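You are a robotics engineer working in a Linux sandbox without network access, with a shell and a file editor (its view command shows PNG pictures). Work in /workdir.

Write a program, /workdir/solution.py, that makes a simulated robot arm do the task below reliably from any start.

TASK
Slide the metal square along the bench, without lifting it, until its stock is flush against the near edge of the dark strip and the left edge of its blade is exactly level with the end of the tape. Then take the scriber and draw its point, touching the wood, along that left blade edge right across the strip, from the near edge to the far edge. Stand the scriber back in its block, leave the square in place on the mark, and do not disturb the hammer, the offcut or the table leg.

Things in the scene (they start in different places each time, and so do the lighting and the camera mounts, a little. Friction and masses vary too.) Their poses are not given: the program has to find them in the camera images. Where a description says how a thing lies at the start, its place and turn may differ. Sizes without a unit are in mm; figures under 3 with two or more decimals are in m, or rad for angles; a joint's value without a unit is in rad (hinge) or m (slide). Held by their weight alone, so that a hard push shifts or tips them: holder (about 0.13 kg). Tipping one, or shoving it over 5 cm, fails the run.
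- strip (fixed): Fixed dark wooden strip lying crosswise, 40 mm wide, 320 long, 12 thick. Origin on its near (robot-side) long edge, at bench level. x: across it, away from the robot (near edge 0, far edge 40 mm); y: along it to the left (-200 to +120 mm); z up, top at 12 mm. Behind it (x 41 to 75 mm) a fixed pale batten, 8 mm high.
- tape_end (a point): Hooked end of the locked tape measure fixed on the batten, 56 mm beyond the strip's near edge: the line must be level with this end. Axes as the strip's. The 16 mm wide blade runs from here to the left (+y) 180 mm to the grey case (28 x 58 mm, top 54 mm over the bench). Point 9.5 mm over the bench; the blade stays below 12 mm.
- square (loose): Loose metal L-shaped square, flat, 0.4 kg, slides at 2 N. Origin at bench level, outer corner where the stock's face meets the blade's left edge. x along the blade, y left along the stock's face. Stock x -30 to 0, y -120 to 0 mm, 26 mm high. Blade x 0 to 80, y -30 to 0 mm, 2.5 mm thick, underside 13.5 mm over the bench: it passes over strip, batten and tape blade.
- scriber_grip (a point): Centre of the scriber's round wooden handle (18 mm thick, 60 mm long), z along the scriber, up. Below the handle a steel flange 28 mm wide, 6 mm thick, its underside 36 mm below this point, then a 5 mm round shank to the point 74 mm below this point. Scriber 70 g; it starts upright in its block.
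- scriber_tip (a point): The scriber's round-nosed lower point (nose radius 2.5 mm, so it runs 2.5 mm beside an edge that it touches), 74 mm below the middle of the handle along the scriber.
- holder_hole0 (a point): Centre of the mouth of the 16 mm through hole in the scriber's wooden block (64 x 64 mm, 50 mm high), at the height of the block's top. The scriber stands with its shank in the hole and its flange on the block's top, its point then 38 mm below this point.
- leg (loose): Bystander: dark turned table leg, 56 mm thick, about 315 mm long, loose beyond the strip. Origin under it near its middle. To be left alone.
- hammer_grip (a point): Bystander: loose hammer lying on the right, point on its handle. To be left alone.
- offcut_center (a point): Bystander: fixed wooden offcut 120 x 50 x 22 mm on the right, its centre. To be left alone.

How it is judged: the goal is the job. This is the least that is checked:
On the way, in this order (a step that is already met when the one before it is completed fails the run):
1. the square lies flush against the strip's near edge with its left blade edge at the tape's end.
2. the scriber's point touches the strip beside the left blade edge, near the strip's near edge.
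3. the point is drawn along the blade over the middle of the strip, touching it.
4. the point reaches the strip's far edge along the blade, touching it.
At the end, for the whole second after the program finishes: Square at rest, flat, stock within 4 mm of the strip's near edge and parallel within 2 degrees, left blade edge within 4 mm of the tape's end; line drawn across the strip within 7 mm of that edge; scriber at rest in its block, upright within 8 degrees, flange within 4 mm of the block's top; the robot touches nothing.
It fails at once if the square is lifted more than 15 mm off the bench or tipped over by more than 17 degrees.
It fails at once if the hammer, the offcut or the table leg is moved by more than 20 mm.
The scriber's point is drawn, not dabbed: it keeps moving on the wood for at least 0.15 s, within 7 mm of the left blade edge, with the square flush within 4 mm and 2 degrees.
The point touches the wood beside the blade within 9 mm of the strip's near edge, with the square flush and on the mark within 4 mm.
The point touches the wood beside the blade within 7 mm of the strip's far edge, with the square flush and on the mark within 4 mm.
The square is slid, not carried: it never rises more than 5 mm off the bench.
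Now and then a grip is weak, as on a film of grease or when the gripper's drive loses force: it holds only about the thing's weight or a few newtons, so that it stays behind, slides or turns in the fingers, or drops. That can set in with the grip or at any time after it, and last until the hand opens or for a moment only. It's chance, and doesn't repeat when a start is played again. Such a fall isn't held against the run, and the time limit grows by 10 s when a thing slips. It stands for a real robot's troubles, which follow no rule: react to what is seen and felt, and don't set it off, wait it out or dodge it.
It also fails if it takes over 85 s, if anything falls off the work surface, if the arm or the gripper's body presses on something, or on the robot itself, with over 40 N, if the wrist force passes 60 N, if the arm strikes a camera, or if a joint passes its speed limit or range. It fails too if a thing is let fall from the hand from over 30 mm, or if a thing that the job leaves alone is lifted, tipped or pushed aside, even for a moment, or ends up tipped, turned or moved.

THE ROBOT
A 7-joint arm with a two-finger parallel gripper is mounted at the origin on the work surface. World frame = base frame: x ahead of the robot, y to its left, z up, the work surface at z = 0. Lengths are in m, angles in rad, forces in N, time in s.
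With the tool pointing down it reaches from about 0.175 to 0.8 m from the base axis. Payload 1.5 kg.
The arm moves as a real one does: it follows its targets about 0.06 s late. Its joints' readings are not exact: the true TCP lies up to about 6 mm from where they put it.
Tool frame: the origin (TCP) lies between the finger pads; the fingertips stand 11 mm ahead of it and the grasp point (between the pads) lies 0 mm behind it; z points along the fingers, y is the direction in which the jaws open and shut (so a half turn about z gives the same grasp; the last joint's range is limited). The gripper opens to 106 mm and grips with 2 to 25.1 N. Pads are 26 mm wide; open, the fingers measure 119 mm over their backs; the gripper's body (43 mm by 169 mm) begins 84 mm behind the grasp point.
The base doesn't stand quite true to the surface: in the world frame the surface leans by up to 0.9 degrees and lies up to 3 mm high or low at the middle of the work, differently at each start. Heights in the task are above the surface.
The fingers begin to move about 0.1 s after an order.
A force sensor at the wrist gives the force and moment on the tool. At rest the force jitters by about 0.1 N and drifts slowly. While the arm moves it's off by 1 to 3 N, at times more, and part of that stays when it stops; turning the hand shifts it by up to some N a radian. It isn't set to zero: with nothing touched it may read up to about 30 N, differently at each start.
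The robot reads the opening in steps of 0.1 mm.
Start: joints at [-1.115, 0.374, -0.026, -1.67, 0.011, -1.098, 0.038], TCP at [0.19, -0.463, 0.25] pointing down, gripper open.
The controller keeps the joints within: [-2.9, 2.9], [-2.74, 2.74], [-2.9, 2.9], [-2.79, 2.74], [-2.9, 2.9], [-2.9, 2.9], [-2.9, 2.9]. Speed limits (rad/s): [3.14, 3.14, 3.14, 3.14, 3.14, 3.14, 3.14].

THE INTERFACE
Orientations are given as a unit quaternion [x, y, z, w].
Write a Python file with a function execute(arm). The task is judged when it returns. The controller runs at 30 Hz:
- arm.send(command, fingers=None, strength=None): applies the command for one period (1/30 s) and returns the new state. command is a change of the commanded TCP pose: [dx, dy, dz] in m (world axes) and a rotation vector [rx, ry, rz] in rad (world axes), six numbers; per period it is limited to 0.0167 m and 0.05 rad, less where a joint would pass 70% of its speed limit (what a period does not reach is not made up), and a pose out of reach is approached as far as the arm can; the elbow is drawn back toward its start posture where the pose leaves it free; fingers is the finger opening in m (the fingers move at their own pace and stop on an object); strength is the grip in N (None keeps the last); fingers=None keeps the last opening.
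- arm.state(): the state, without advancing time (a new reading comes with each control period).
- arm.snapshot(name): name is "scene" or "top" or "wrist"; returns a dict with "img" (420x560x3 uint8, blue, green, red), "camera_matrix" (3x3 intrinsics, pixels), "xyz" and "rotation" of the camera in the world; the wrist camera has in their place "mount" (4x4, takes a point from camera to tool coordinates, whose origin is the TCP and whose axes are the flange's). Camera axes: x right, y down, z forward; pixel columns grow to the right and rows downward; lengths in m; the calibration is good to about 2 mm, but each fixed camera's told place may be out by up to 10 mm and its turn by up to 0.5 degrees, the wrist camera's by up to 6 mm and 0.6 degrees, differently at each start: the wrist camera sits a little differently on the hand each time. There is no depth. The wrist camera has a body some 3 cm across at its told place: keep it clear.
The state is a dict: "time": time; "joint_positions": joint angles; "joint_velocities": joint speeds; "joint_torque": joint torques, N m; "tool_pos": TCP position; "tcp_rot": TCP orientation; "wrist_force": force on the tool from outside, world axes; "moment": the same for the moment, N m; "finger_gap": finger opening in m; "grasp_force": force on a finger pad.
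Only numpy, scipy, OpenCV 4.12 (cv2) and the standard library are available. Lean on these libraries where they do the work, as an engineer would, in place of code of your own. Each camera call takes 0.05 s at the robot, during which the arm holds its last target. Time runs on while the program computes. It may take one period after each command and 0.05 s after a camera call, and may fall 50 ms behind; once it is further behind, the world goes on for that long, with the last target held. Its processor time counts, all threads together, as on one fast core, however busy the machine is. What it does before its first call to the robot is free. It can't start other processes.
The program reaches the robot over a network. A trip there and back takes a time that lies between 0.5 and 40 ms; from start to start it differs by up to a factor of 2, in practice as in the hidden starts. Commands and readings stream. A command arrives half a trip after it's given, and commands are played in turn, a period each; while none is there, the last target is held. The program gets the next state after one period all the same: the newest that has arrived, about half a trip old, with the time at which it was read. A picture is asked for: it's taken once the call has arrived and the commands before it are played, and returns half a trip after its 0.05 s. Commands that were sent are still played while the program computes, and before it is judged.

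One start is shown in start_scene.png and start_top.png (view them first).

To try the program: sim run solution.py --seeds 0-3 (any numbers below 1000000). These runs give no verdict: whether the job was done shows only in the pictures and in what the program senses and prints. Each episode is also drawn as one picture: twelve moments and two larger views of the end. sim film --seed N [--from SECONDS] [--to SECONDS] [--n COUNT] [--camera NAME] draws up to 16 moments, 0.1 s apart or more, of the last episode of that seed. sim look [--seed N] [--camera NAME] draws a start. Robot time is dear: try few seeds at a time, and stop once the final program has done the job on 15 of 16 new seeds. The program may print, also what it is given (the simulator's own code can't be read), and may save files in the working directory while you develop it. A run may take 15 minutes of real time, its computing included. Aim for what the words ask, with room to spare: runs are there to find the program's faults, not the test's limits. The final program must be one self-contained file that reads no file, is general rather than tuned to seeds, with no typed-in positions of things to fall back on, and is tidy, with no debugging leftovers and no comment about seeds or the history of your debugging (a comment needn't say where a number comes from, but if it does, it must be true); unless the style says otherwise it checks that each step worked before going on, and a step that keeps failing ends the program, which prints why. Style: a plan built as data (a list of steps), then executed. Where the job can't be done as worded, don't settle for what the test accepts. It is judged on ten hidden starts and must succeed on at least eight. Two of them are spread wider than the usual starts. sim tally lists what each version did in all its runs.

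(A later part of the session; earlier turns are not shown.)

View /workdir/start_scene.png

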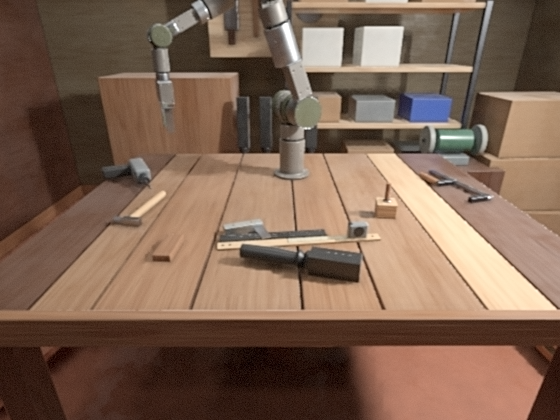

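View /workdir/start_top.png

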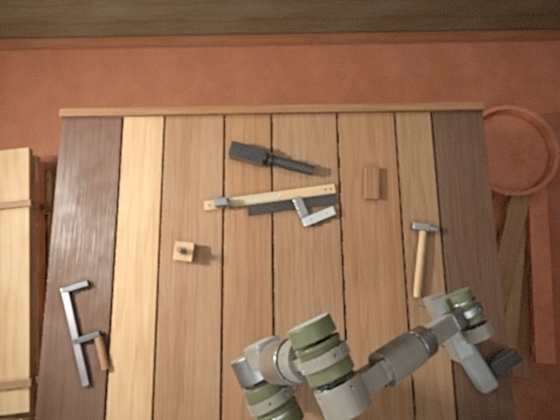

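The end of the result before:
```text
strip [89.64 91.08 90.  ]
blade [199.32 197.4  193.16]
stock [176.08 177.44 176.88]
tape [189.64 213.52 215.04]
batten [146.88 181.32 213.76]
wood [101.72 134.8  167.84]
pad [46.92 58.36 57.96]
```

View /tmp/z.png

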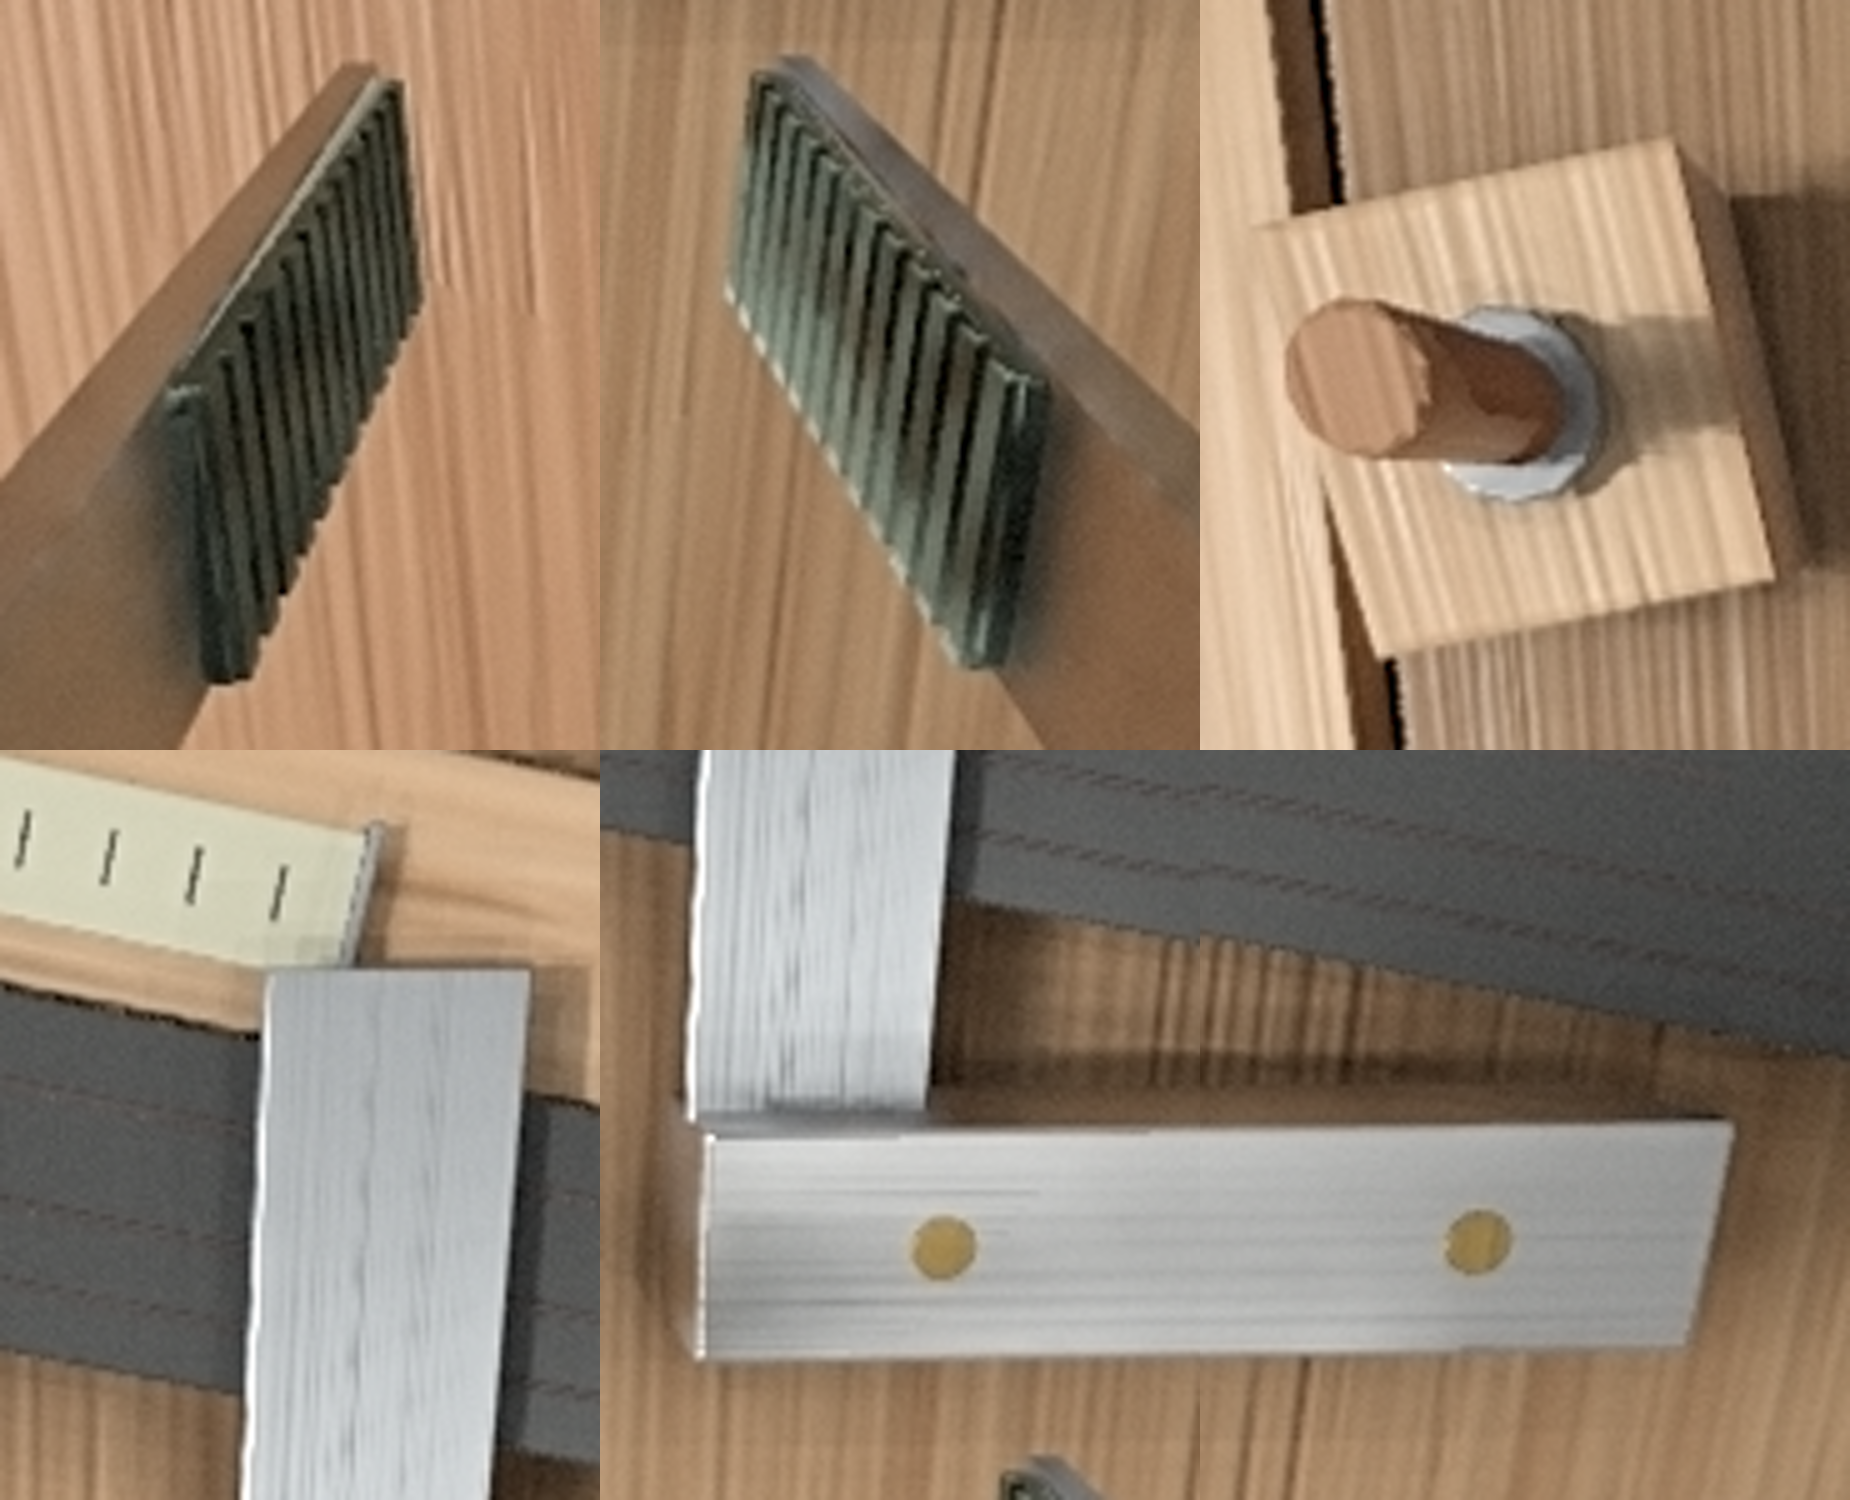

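```bash
cd /workdir; for s in $(seq 12 39); do sim look --seed $s --camera top >/dev/null; done; python3 -c "
import cv2,glob
ids=[1,2,3,4]+list(range(7,43))
im=[cv2.imread(f'pics/look_{i}.png')[110:300,90:420] for i in ids]
cv2.imwrite('/tmp/z.png',cv2.vconcat([cv2.hconcat(im[i:i+5]) for i in range(0,40,5)]))"; ls pics | wc -l
```

View /tmp/z.png

```text
43
```

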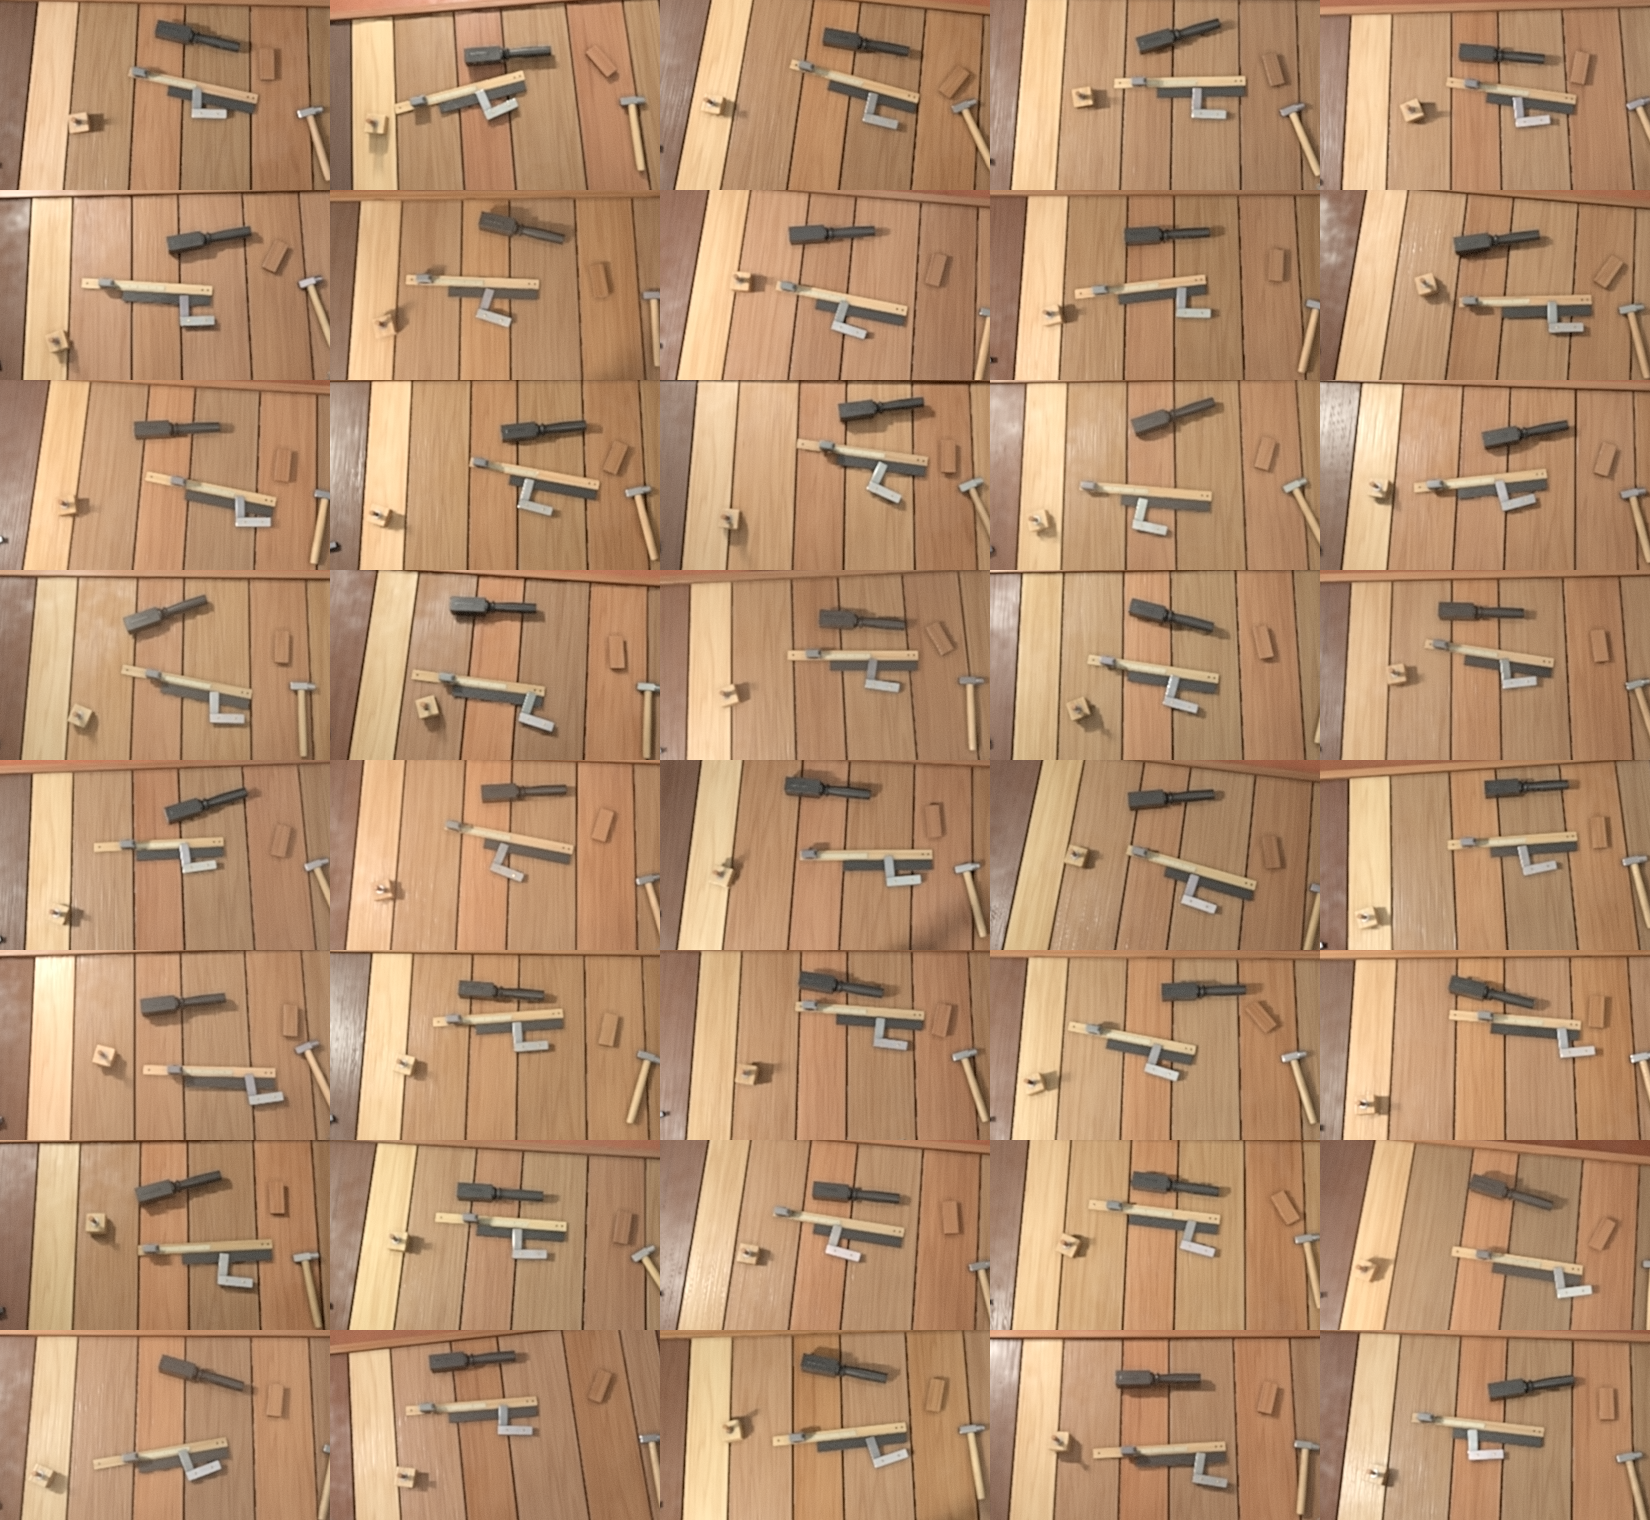

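```bash
cd /workdir; cat > dev/vis.py <<'E'
import cv2
import numpy as np
from scipy.optimize import least_squares
from scipy.spatial.transform import Rotation
cv2.setNumThreads(1)
MM = 0.001

def pose(xyz=(0, 0, 0), rotvec=(0, 0, 0)):
    T = np.eye(4)
    T[:3, :3] = cv2.Rodrigues(np.array(rotvec, float))[0]
    T[:3, 3] = xyz
    return T
def flat(x, y, z=0.0, yaw=0.0):
    return pose((x, y, z), (0, 0, yaw))
def from_quat(xyz, quat):
    return pose(xyz, Rotation.from_quat(quat).as_rotvec())
def apply(T, points):
    return np.asarray(points, float) @ T[:3, :3].T + T[:3, 3]
def yaw_of(T):
    return np.arctan2(T[1, 0], T[0, 0])
inv = np.linalg.inv

class View:
    def __init__(self, img, K, camera):
        self.K, self.camera = np.asarray(K), camera
        self.img=img
        b, g, r = cv2.split(img.astype(np.float32))
        total = b + g + r + 30
        self.maps = {
            "light": total / 765,
            "warm": 3 * (r - b) / total,
            "green": 3 * (g - r) / total,
            "metal": (2 * b - r) / 255,
        }
    def project(self, points, camera=None):
        p = apply(inv(self.camera if camera is None else camera), points) @ self.K.T
        return p[..., :2] / p[..., 2:]
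    def plan(self, name, frame, xs, ys, z, cell):
        grid = np.array([[0, cell, xs[0]], [cell, 0, ys[0]], [0, 0, z], [0, 0, 1]])
        H = self.K @ (inv(self.camera) @ frame)[:3] @ grid
        size = (round((ys[1] - ys[0]) / cell) + 1, round((xs[1] - xs[0]) / cell) + 1)
        return cv2.warpPerspective(self.maps[name] if isinstance(name,str) else name, H, size, flags=cv2.INTER_LINEAR | cv2.WARP_INVERSE_MAP, borderMode=cv2.BORDER_CONSTANT)

def search(view, patches, frame, xs, ys, yaws, cell):
    """patches: (map, weight, x0,x1,y0,y1,z) mm"""
    best = (-np.inf, None)
    centre=(np.mean(xs),np.mean(ys)); hx,hy=np.ptp(xs)/2,np.ptp(ys)/2
    box=np.array([p[2:6] for p in patches])*MM
    lo=np.array([box[:,0].min(),box[:,2].min()]); hi=np.array([box[:,1].max(),box[:,3].max()])
    nx,ny=int(2*hx/cell)+1,int(2*hy/cell)+1
    for yaw in yaws:
        F = frame @ flat(*centre, 0, yaw)
        sums={}; score=np.zeros((nx,ny),np.float32)
        for (name,w,_,_,_,_,z),b in zip(patches,box):
            if (name,z) not in sums:
                sums[name,z]=cv2.integral(view.plan(name,F,(lo[0]-hx,hi[0]+hx+2*cell),(lo[1]-hy,hi[1]+hy+2*cell),z*MM,cell),sdepth=cv2.CV_32F)
            S=sums[name,z]
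            i0,i1=np.round((b[:2]-lo[0])/cell+.49).astype(int); j0,j1=np.round((b[2:]-lo[1])/cell+.49).astype(int)
            score+=(S[i1:i1+nx,j1:j1+ny]-S[i0:i0+nx,j1:j1+ny]-S[i1:i1+nx,j0:j0+ny]+S[i0:i0+nx,j0:j0+ny])*np.float32(w/((i1-i0)*(j1-j0)))
        _,top,_,(j,i)=cv2.minMaxLoc(score)
        if top>best[0]: best=(top,F@flat(i*cell-hx,j*cell-hy))
    return best

def add_masks(v):
    m=v.maps
    grey=np.clip((0.36-m['warm'])/0.18,0,1)
    m['dark']=grey*np.clip((0.58-m['light'])/0.14,0,1)
    m['steel']=grey*np.clip((m['light']-0.44)/0.14,0,1)
STRIP=[('dark',1,0,40,-200,120,12),('dark',-.5,-25,0,-200,120,12),('dark',-.5,42,75,-200,120,12),('light',1,42,75,-200,120,12),
  ('dark',-.15,0,40,120,150,12),('dark',-.15,0,40,-230,-200,12)]
SQUARE=[('steel',1,-30,0,-120,0,26),('steel',.5,0,80,-30,0,16),('steel',-.4,-45,-30,-120,0,26),('steel',-.3,0,15,-120,-30,26),
  ('steel',-.3,-30,80,0,15,16),('steel',-.2,0,80,-45,-30,16),('steel',-.1,-30,0,-135,-120,26)]
def blobs(view,strip):
    cell=3*MM; xs,ys=(0.15,0.8),(-0.1,0.6)
    L=view.plan('light',np.eye(4),xs,ys,0.06,cell)
    W=view.plan('warm',np.eye(4),xs,ys,0.06,cell)
    closed=[]
    for a in np.arange(8)*np.pi/8:
        k=np.zeros((17,17),np.uint8); d=np.round(8*np.array([np.cos(a),np.sin(a)])).astype(int)
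        cv2.line(k,tuple((8-d).tolist()),tuple((8+d).tolist()),1)
        closed.append(cv2.morphologyEx(L,cv2.MORPH_CLOSE,k))
    spot=cv2.GaussianBlur(np.min(closed,0)-L,(0,0),2)
    wood=cv2.blur(np.clip((W-0.2)/0.15,0,1)*np.clip((L-.35)/.2,0,1),(21,21))
    score=spot*wood
    X,Y=np.meshgrid(xs[0]+cell*np.arange(L.shape[0]),ys[0]+cell*np.arange(L.shape[1]),indexing='ij')
    P=apply(inv(strip),np.dstack([X,Y,0*X]))
    score[(P[...,0]>0.02)&(P[...,0]<0.1)&(P[...,1]<.34)|(P[...,1]<0.12)]=0
    out=[]
    for _ in range(3):
        _,s,_,(j,i)=cv2.minMaxLoc(score); out.append((s,X[i,j],Y[i,j])); cv2.circle(score,(j,i),15,0,-1)
    return out
E
cat > dev/t1.py <<'E'
from vis import *
import pickle,time
o=pickle.load(open('ex1.pkl','rb'));t=o['top']
ims=[]
for i in [1,2,3,4]+list(range(7,43)):
    img=cv2.imread(f'../pics/look_{i}.png');t0=time.process_time()
    v=View(img,t['camera_matrix'],from_quat(t['xyz'],t['rotation']));add_masks(v)
    s,S=search(v,STRIP,np.eye(4),(.3,.8),(-.3,.3),np.radians(np.arange(-36,37,3)),5*MM)
    q,Q=search(v,SQUARE,S,(-.14,.02),(-.24,.18),np.radians(np.arange(-40,41,4)),3*MM)
    b=blobs(v,S)
    r=inv(S)@Q
    print(i,'%.2f'%(time.process_time()-t0),'%.2f %.2f'%(s,q),S[:2,3].round(3),np.degrees(yaw_of(S)).round(),r[:2,3].round(3),np.degrees(yaw_of(r)).round(),np.round(b[0],3),round(b[1][0],3))
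    img=img.copy()
    for T,pts in((S,[(0,-200,12),(40,-200,12),(40,120,12),(0,120,12)]),(Q,[(-30,0,20),(80,0,20),(80,-30,20),(0,-30,20),(0,-120,20),(-30,-120,20)])):
        cv2.polylines(img,[v.project(apply(T,np.array(pts)*MM)).round().astype(np.int32)],True,(0,255,0))
    cv2.circle(img,tuple(v.project([b[0][1],b[0][2],.06]).round().astype(int).tolist()),12,(255,0,0))
    ims.append(img[110:300,90:420])
cv2.imwrite('/tmp/z.png',cv2.vconcat([cv2.hconcat(ims[i:i+5]) for i in range(0,40,5)]))
E
cd dev; python3 t1.py
```

View /tmp/z.png

```text
1 0.04 1.40 1.25 [ 0.568 -0.06 ] -12.0 [-0.03   0.019] 12.0 [0.143 0.483 0.359] 0.037
2 0.04 1.54 1.23 [0.559 0.142] 15.0 [-0.04  -0.035] 12.0 [0.141 0.477 0.482] 0.054
3 0.03 1.32 1.30 [ 0.585 -0.061] -15.0 [-0.05  -0.032] 4.0 [0.109 0.552 0.464] 0.046
4 0.04 1.45 1.26 [ 0.588 -0.063] 3.0 [-0.045 -0.007] -4.0 [0.082 0.573 0.311] 0.051
7 0.04 1.35 1.25 [ 0.554 -0.061] -6.0 [-0.051  0.007] 16.0 [0.108 0.528 0.314] 0.052
8 0.03 1.54 1.28 [0.53  0.101] -3.0 [-0.049 -0.098] 8.0 [0.138 0.378 0.428] 0.038
9 0.03 1.18 1.28 [0.545 0.115] 0.0 [-0.04   0.002] -16.0 [0.127 0.438 0.446] 0.021
10 0.03 1.45 1.24 [ 0.486 -0.02 ] -9.0 [-0.033  0.043] -4.0 [0.062 0.639 0.371] 0.055
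11 0.04 1.34 1.27 [0.537 0.074] 6.0 [-0.037 -0.088] -8.0 [0.111 0.312 0.599] 0.108
12 0.04 1.38 1.29 [ 0.481 -0.119] 3.0 [-0.029 -0.045] 0.0 [0.046 0.588 0.272] 0.024
13 0.04 1.31 1.25 [ 0.483 -0.124] -12.0 [-0.03  -0.077] 16.0 [0.107 0.477 0.407] 0.077
14 0.03 1.33 1.30 [ 0.539 -0.1  ] -9.0 [-0.043  0.065] -4.0 [0.118 0.438 0.467] 0.054
15 0.03 1.49 1.24 [ 0.62  -0.098] -6.0 [-0.05  -0.008] -16.0 [0.093 0.426 0.395] 0.045
16 0.04 1.36 1.24 [0.474 0.069] -3.0 [-0.046  0.062] -8.0 [0.08  0.417 0.473] 0.052
17 0.03 1.47 1.26 [0.52  0.042] 6.0 [-0.033 -0.037] 12.0 [0.099 0.537 0.443] 0.033
18 0.03 1.37 1.27 [ 0.475 -0.04 ] -12.0 [-0.041 -0.072] 12.0 [0.068 0.399 0.353] 0.034
19 0.03 1.49 1.25 [0.469 0.094] -6.0 [-0.031 -0.131] -12.0 [0.165 0.429 0.293] 0.02
20 0.03 1.30 1.26 [ 0.575 -0.07 ] 0.0 [-0.033 -0.016] -8.0 [0.073 0.282 0.599] 0.058
21 0.03 1.48 1.26 [0.522 0.045] -9.0 [-0.038 -0.029] -4.0 [0.051 0.423 0.323] 0.038
22 0.03 1.28 1.23 [0.579 0.026] -9.0 [-0.037 -0.03 ] 16.0 [0.059 0.552 0.377] 0.041
23 0.03 1.40 1.20 [0.582 0.052] 3.0 [-0.029 -0.05 ] 8.0 [0.063 0.279 0.599] 0.035
24 0.03 1.18 1.27 [ 0.6   -0.003] -9.0 [-0.044  0.068] -12.0 [0.057 0.459 0.461] 0.034
25 0.03 1.41 1.25 [ 0.54 -0.12] 0.0 [-0.03  -0.041] 8.0 [0.152 0.51  0.425] 0.036
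26 0.04 1.36 1.27 [ 0.485 -0.086] -15.0 [-0.047  0.03 ] -0.0 [0.076 0.54  0.374] 0.063
27 0.03 1.34 1.26 [ 0.598 -0.07 ] 6.0 [-0.049  0.005] 8.0 [0.104 0.261 0.599] 0.09
28 0.03 1.39 1.28 [ 0.44 -0.13] 0.0 [-0.027 -0.104] 8.0 [0.115 0.546 0.278] 0.033
29 0.03 1.36 1.29 [0.643 0.02 ] 6.0 [-0.047 -0.021] 0.0 [0.096 0.513 0.38 ] 0.083
30 0.03 1.38 1.31 [ 0.67  -0.091] -3.0 [-0.047 -0.025] -4.0 [0.058 0.336 0.599] 0.043
31 0.04 1.44 1.22 [0.56  0.125] -9.0 [-0.03  -0.041] -4.0 [0.179 0.444 0.488] 0.042
32 0.03 1.37 1.24 [ 0.631 -0.079] -3.0 [-0.047 -0.131] 12.0 [0.08  0.372 0.476] 0.042
33 0.04 1.38 1.30 [ 0.496 -0.123] 3.0 [-0.046 -0.005] -8.0 [0.103 0.63  0.314] 0.02
34 0.03 1.42 1.24 [0.586 0.013] -3.0 [-0.048 -0.017] 4.0 [0.113 0.564 0.41 ] 0.04
35 0.04 1.41 1.24 [ 0.584 -0.01 ] -9.0 [-0.038  0.056] -4.0 [0.044 0.624 0.143] 0.036
36 0.03 1.47 1.24 [0.625 0.042] -6.0 [-0.042 -0.084] -8.0 [0.121 0.546 0.368] 0.035
37 0.03 1.26 1.22 [ 0.441 -0.084] -9.0 [-0.022 -0.116] 16.0 [0.123 0.456 0.473] 0.062
38 0.03 1.34 1.22 [0.443 0.034] 9.0 [-0.032 -0.047] 16.0 [0.053 0.402 0.494] 0.034
39 0.04 1.36 1.26 [0.614 0.112] 6.0 [-0.034 -0.059] -4.0 [0.101 0.396 0.368] 0.08
40 0.03 1.42 1.25 [ 0.508 -0.035] 6.0 [-0.05  -0.074] 16.0 [0.168 0.564 0.392] 0.07
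41 0.03 1.26 1.32 [0.45  0.005] 3.0 [-0.033 -0.082] -12.0 [0.123 0.525 0.401] 0.038
42 0.03 1.47 1.21 [0.536 0.062] -6.0 [-0.048  0.049] 12.0 [0.062 0.15  0.581] 0.036
```

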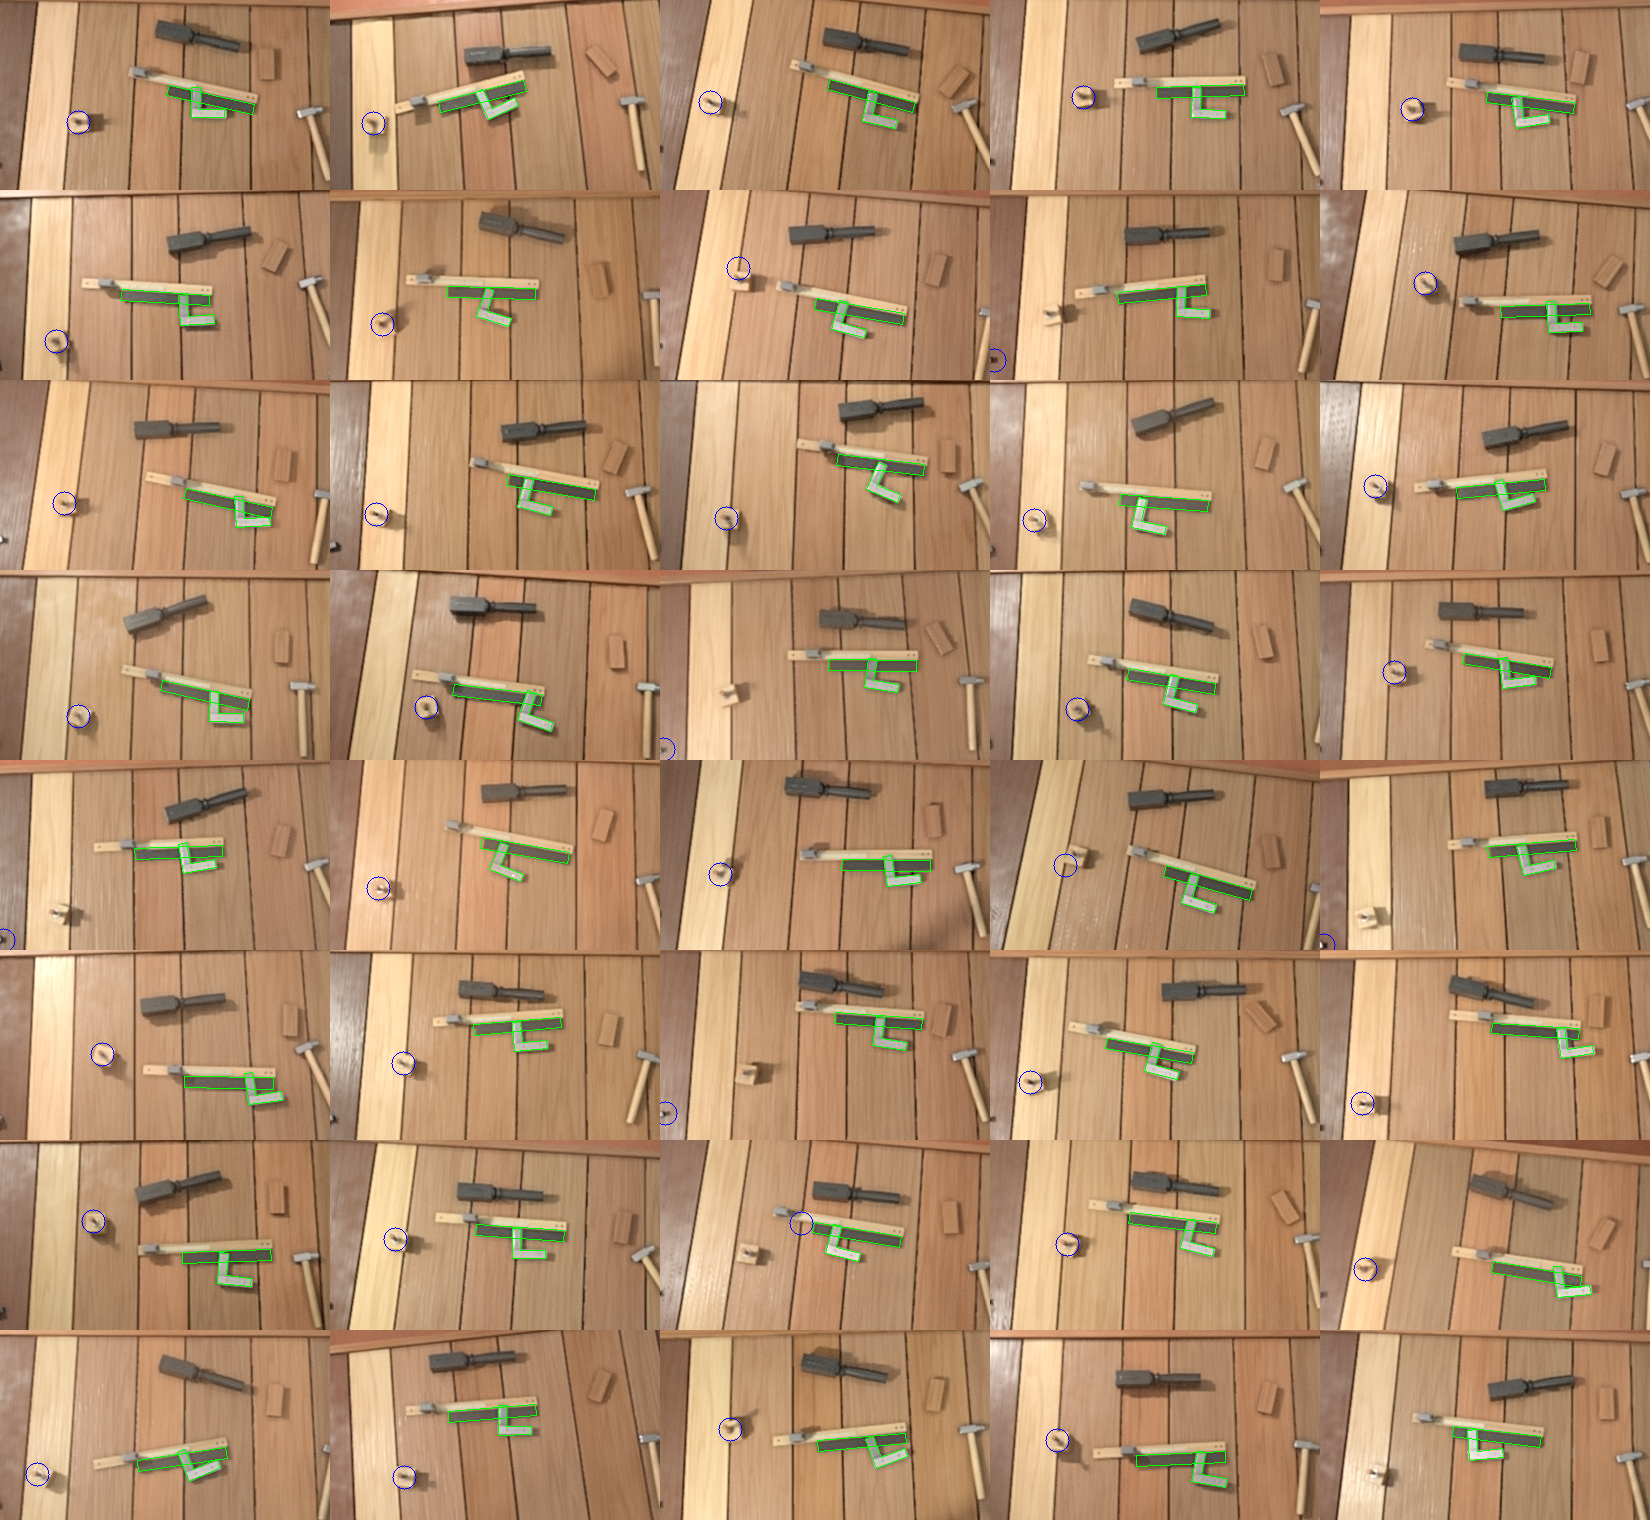

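```bash
cd /workdir/dev; python3 - <<'E'
s=open('vis.py').read()
a=s.index('def blobs')
s=s[:a]+'''def blobs(view,strip):
    cell=3*MM; xs,ys=(0.15,0.8),(-0.1,0.7)
    L=view.plan('light',np.eye(4),xs,ys,0.056,cell)
    W=view.plan('warm',np.eye(4),xs,ys,0.056,cell)
    def pits(M):
        closed=[]
        for a in np.arange(8)*np.pi/8:
            k=np.zeros((17,17),np.uint8); d=np.round(8*np.array([np.cos(a),np.sin(a)])).astype(int)
            cv2.line(k,tuple((8-d).tolist()),tuple((8+d).tolist()),1)
            closed.append(cv2.morphologyEx(M,cv2.MORPH_CLOSE,k))
        return cv2.GaussianBlur(np.min(closed,0)-M,(0,0),2)
    r=np.hypot(*np.mgrid[-10:11,-10:11]); ring=((r>6.5)&(r<10)).astype(np.float32)
    wood=cv2.filter2D(np.clip((W-0.2)/0.12,0,1)*np.clip((L-.35)/.25,0,1),-1,ring/ring.sum())
    score=np.sqrt(np.maximum(pits(L)*pits(W),0))*wood**2
    X,Y=np.meshgrid(xs[0]+cell*np.arange(L.shape[0]),ys[0]+cell*np.arange(L.shape[1]),indexing='ij')
    P=apply(inv(strip),np.dstack([X,Y,0*X]))
    score[(P[...,0]>0.02)&(P[...,0]<0.1)&(P[...,1]<.34)|(P[...,1]<0.12)]=0
    out=[]
    for _ in range(3):
        _,s,_,(j,i)=cv2.minMaxLoc(score); out.append((s,X[i,j],Y[i,j])); cv2.circle(score,(j,i),15,0,-1)
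    return out
'''
open('vis.py','w').write(s)
E
python3 t1.py | awk '{print $1,$(NF-3),$(NF-2),$(NF-1),$NF}'
```

View /tmp/z.png

```text
1 [0.052 0.489 0.359] 0.011
2 [0.037 0.477 0.473] 0.013
3 [0.063 0.549 0.461] 0.01
4 [0.04 0.57 0.317] 0.011
7 [0.043 0.522 0.317] 0.011
8 [0.057 0.375 0.431] 0.007
9 [0.047 0.432 0.446] 0.007
10 [0.029 0.594 0.362] 0.011
11 [0.074 0.471 0.425] 0.018
12 [0.042 0.585 0.272] 0.014
13 [0.07 0.471 0.407] 0.007
14 [0.076 0.438 0.467] 0.011
15 [0.041 0.426 0.386] 0.009
16 [0.066 0.42 0.464] 0.015
17 0.534 0.44 ] 0.011
18 [0.051 0.402 0.347] 0.007
19 [0.043 0.423 0.299] 0.009
20 [0.022 0.483 0.401] 0.016
21 [0.05 0.423 0.323] 0.01
22 [0.044 0.546 0.377] 0.019
23 [0.043 0.372 0.428] 0.011
24 [0.062 0.456 0.458] 0.013
25 [0.051 0.501 0.425] 0.027
26 [0.058 0.579 0.344] 0.016
27 [0.059 0.357 0.467] 0.017
28 [0.045 0.546 0.272] 0.008
29 [0.055 0.51 0.383] 0.01
30 [0.044 0.477 0.332] 0.009
31 [0.087 0.441 0.488] 0.01
32 [0.067 0.369 0.473] 0.012
33 [0.07 0.627 0.311] 0.009
34 0.558 0.41 ] 0.014
35 [0.035 0.513 0.332] 0.015
36 [0.062 0.54 0.368] 0.01
37 [0.02 0.468 0.482] 0.014
38 [0.033 0.402 0.488] 0.014
39 [0.061 0.393 0.368] 0.019
40 [0.038 0.558 0.386] 0.014
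41 [0.063 0.525 0.395] 0.01
42 [0.019 0.408 0.437] 0.014
```

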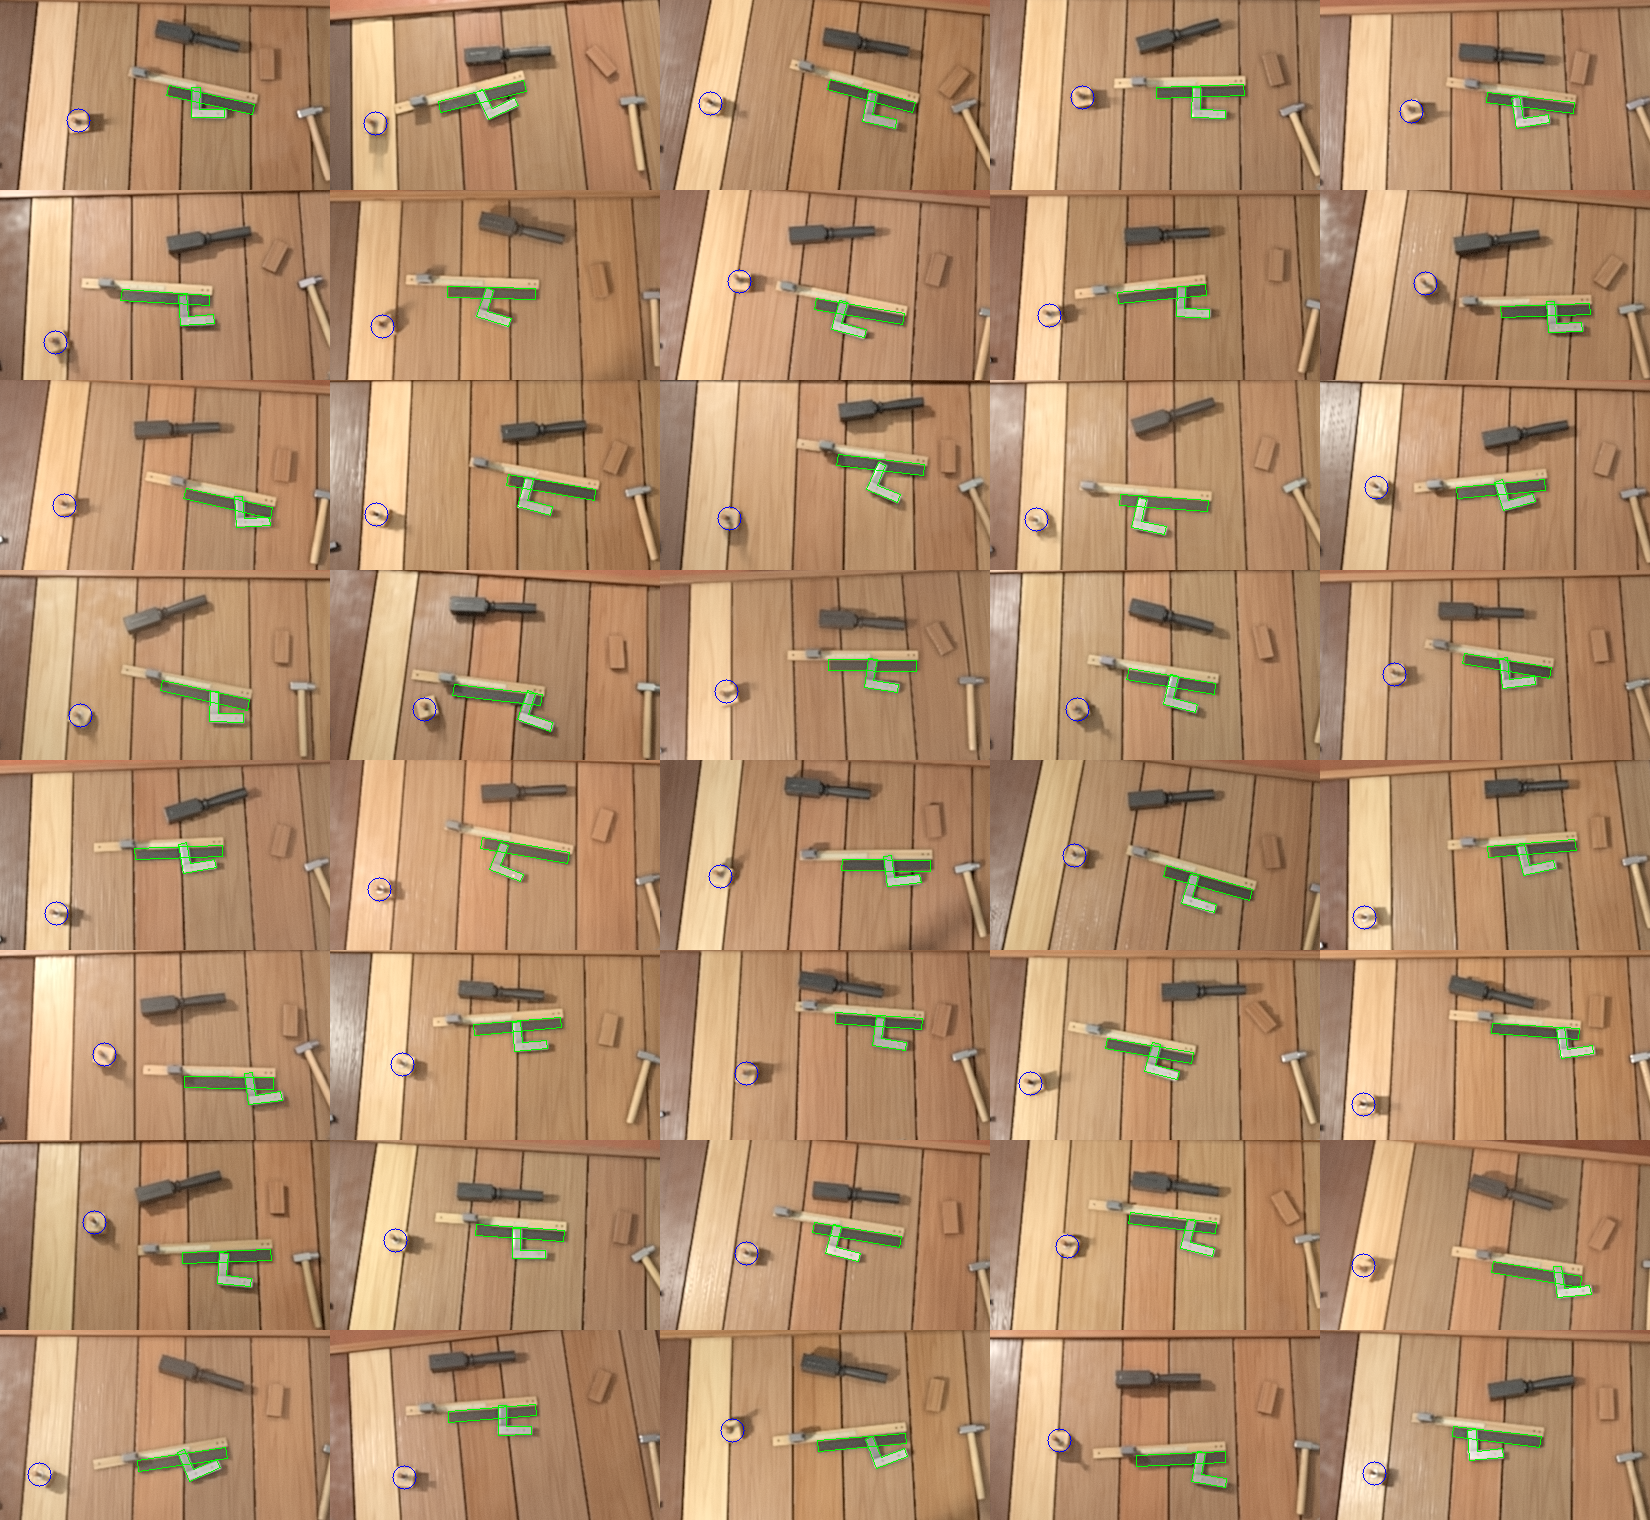

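```bash
cd /workdir/dev; cat > ex2_body.py <<'E'
import pickle,os
np.set_printoptions(precision=4,suppress=True,linewidth=200)
DOWN=pose(rotvec=(np.pi,0,0))
def execute(arm):
    t=arm.snapshot('top')
    v=View(t['img'],t['camera_matrix'],from_quat(t['xyz'],t['rotation']));add_masks(v)
    s,S=search(v,STRIP,np.eye(4),(.3,.8),(-.3,.3),np.radians(np.arange(-36,37,3)),5*MM)
    q,Q=search(v,SQUARE,S,(-.14,.02),(-.24,.18),np.radians(np.arange(-40,41,4)),3*MM)
    b=blobs(v,S)[0]
    out=dict(top=t,S=S,Q=Q,b=b,views=[],log=[])
    for _ in range(8): st=arm.send(np.zeros(6))
    T=from_quat(st['tool_pos'],st['tcp_rot']); print(st['tool_pos'])
    def send(N,**k):
        nonlocal T
        st=arm.send(np.r_[N[:3,3]-T[:3,3],cv2.Rodrigues(N[:3,:3]@T[:3,:3].T)[0].ravel()],**k);T=N
        out['log'].append((st,T));return st
    def go(G,D,settle=9,**k):
        T0=T; rv=cv2.Rodrigues(G[:3,:3]@T0[:3,:3].T)[0].ravel(); n=int(D*30)
        for i in range(1,n+settle+1):
            u=min(i/n,1);u=u*u*(3-2*u)
            N=pose(rotvec=rv*u)@T0;N[:3,3]=T0[:3,3]+(G[:3,3]-T0[:3,3])*u
            st=send(N,**k)
        return st
    def snap():
        w=arm.snapshot('wrist');st=arm.state();out['views'].append((w,st));print(round(st['time'],2),(st['tool_pos']-T[:3,3])*1000)
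        return w,st
    snap()
    for x,y,z,a,D in [(-.02,-.02,.22,0,2.2),(-.04,-.04,.09,0,1),(-.015,-.065,.09,np.pi/2,1.5)]:
        go(Q@flat(x,y,z,a)@DOWN,D);w,st=snap()
    v=View(w['img'],w['camera_matrix'],from_quat(st['tool_pos'],st['tcp_rot'])@w['mount']);add_masks(v)
    q,Q=search(v,SQUARE,Q,(-.03,.03),(-.03,.03),np.radians(np.arange(-6,7,1)),1*MM);out['Q2']=Q
    go(Q@flat(-.015,-.062,.055,np.pi/2)@DOWN,.6);snap()
    st=go(T,.8,fingers=0.0);snap()
    f0=st['wrist_force']
    for i in range(200):
        st=send(flat(0,0,-.0003)@T)
        f=st['wrist_force']-f0
        if f[2]>1 : print(T[2,3],st['tool_pos'][2],f)
        if f[2]>4:break
    for i in range(10):
        st=send(T);print(T[2,3],st['tool_pos'][2],st['wrist_force']-f0)
    out['touch']=st;snap()
    go(flat(0,0,.18)@T,1,0)
    go(flat(b[1]-.03,b[2],.22,0)@DOWN,2,fingers=.106);snap()
    go(flat(b[1],b[2],.16,0)@DOWN,.6);snap()
    go(flat(b[1],b[2],.16,np.pi/2)@DOWN,1.4);snap()
    n=len([f for f in os.listdir('/workdir/dev') if f.startswith('ex2_') and f.endswith('pkl')])
    pickle.dump(out,open('/workdir/dev/ex2_%d_%d.pkl'%(S[0,3]*1000,b[1]*1000),'wb'))
E
cat vis.py ex2_body.py > ex2.py; cd ..; sim run dev/ex2.py --seeds 1-3; ls dev
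```

```text
seed 1: ran (18.81 s)
  peaks (forces smoothed over 0.04 s; joint_speed as a share of its limit): {'wrist_N': 6.06, 'joint_speed': 0.61}
  printed:
    [ 0.189  -0.4592  0.247 ]
    0.39 [-0.0294 -0.0038  0.0002]
    2.96 [ 0.2558 -3.9197  2.6488]
    4.33 [ 0.5109 -3.3283  2.8026]
    6.2 [ 0.3852 -3.4241  2.5249]
    7.17 [ 0.3085 -3.3371  2.5828]
    8.33 [ 0.7025 -3.3948  2.5038]
    0.030999999999999868 0.034148505873937834 [-0.2769  0.2432  4.4288]
    0.030999999999999868 0.03414840676904818 [-0.4542  0.5979  4.0787]
    0.030999999999999868 0.03413893281107713 [-0.9023  0.4293  4.9198]
    0.030999999999999868 0.03414299440342968 [-0.884   0.4     4.6747]
    0.030999999999999868 0.034143024797298104 [-1.0001  0.5553  4.7661]
    0.030999999999999868 0.03414228583487195 [-0.7821  0.2916  4.7379]
    0.030999999999999868 0.034139261763863595 [-0.9409  0.4853  4.9432]
    0.030999999999999868 0.03413402233112996 [-1.2208  0.4003  5.3888]
    0.030999999999999868 0.03413036093450697 [-1.2708  0.6031  5.5254]
    0.030999999999999868 0.03412769752941158 [-1.3896  0.6446  5.81  ]
    0.030999999999999868 0.034125186898207906 [-1.4366  0.6129  6.0562]
    11.4 [ 0.6083 -3.4776  3.1225]
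    14.77 [ 0.4226 -3.3728  2.2156]
    15.73 [ 0.8707 -2.9108  3.059 ]
    17.5 [ 0.6909 -3.8067  2.9583]
seed 2: ran (19.6 s)
  peaks (forces smoothed over 0.04 s; joint_speed as a share of its limit): {'wrist_N': 9.53, 'joint_speed': 0.62}
  printed:
    [ 0.1891 -0.4589  0.2436]
    0.41 [-0.0304  0.0033 -0.018 ]
    2.99 [ 0.2964 -4.1217  5.9763]
    4.38 [ 0.531  -3.6349  6.2288]
    6.25 [ 0.1558 -3.7675  5.9144]
    7.22 [ 0.2254 -3.6356  5.9409]
    8.41 [ 0.4685 -3.7249  5.9055]
    0.025599999999999838 0.03241162422280002 [-0.9692 -0.0934  1.2554]
    0.025299999999999837 0.032382683039416736 [-0.6796  0.2763  3.4833]
    0.024999999999999835 0.032356604706266064 [-1.3615  0.6678  6.1409]
    0.024999999999999835 0.032335651724671115 [-1.5865  1.2072  8.2423]
    0.024999999999999835 0.0323206071790067 [-1.7359  1.0119  9.632 ]
    0.024999999999999835 0.03232031779143368 [-1.8738  1.3047  9.6778]
    0.024999999999999835 0.03232210534813171 [-1.6977  1.2564  9.5879]
    0.024999999999999835 0.03232333533806903 [-1.7984  1.3683  9.1947]
    0.024999999999999835 0.03232583661155031 [-1.8152  1.0114  9.1469]
    0.024999999999999835 0.032325019117865915 [-1.6164  1.0967  9.248 ]
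    0.024999999999999835 0.032324428625613626 [-1.8447  1.0669  9.2757]
    0.024999999999999835 0.03232441918205133 [-2.0092  0.8996  9.1019]
    0.024999999999999835 0.032323902343272315 [-1.9661  1.0948  9.0745]
    12.16 [ 0.5373 -3.8239  7.322 ]
    15.54 [ 0.4046 -3.7097  5.9147]
    16.52 [ 0.9623 -2.9948  6.6075]
    18.29 [ 0.5396 -4.087   6.2909]
seed 3: ran (19.35 s)
  peaks (forces smoothed over 0.04 s; joint_speed as a share of its limit): {'wrist_N': 6.04, 'joint_speed': 0.55}
  printed:
    [ 0.1893 -0.4591  0.247 ]
    0.41 [-0.0562 -0.0109 -0.0001]
    2.99 [ 0.0881 -3.9181  2.5847]
    4.37 [ 0.329  -3.4725  2.8815]
    6.24 [-0.0492 -3.5634  2.5147]
    7.22 [-0.066  -3.5998  2.5508]
    8.39 [ 0.2465 -3.5609  2.512 ]
    0.027099999999999846 0.03027399134861294 [-0.1114  0.4898  4.8084]
    0.027099999999999846 0.03028767874195047 [0.1643 0.6008 3.0256]
    0.027099999999999846 0.030273542949066937 [-0.6648  0.8954  5.3863]
    0.027099999999999846 0.030278289391058456 [-0.7803  0.895   5.0052]
    0.027099999999999846 0.030276851483203575 [-0.8694  1.1225  4.8653]
    0.027099999999999846 0.0302769400170576 [-0.8045  1.0395  5.0283]
    0.027099999999999846 0.030274003214674928 [-0.9123  1.1472  5.1885]
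    0.027099999999999846 0.030269827765785653 [-0.8511  1.0347  5.8945]
    0.027099999999999846 0.030269792006315754 [-1.024   1.1238  5.7688]
    0.027099999999999846 0.030269424977617195 [-0.8983  1.0774  5.9909]
    0.027099999999999846 0.0302676957411691 [-0.9628  1.1691  5.9147]
    11.91 [ 0.4152 -3.6687  3.1676]
    15.28 [ 0.2403 -3.4891  2.461 ]
    16.27 [ 0.915  -3.0385  3.1879]
    18.04 [ 0.2283 -3.9163  2.8195]
seed 1 drawn, picture: /workdir/pics/film_4_1.png
seed 2 drawn, picture: /workdir/pics/film_4_2.png
seed 3 drawn, picture: /workdir/pics/film_4_3.png
3 run
ex1.pkl
ex1.py
ex2.py
ex2_565_549.pkl
ex2_577_531.pkl
ex2_585_501.pkl
ex2_body.py
t1.py
vis.py
```

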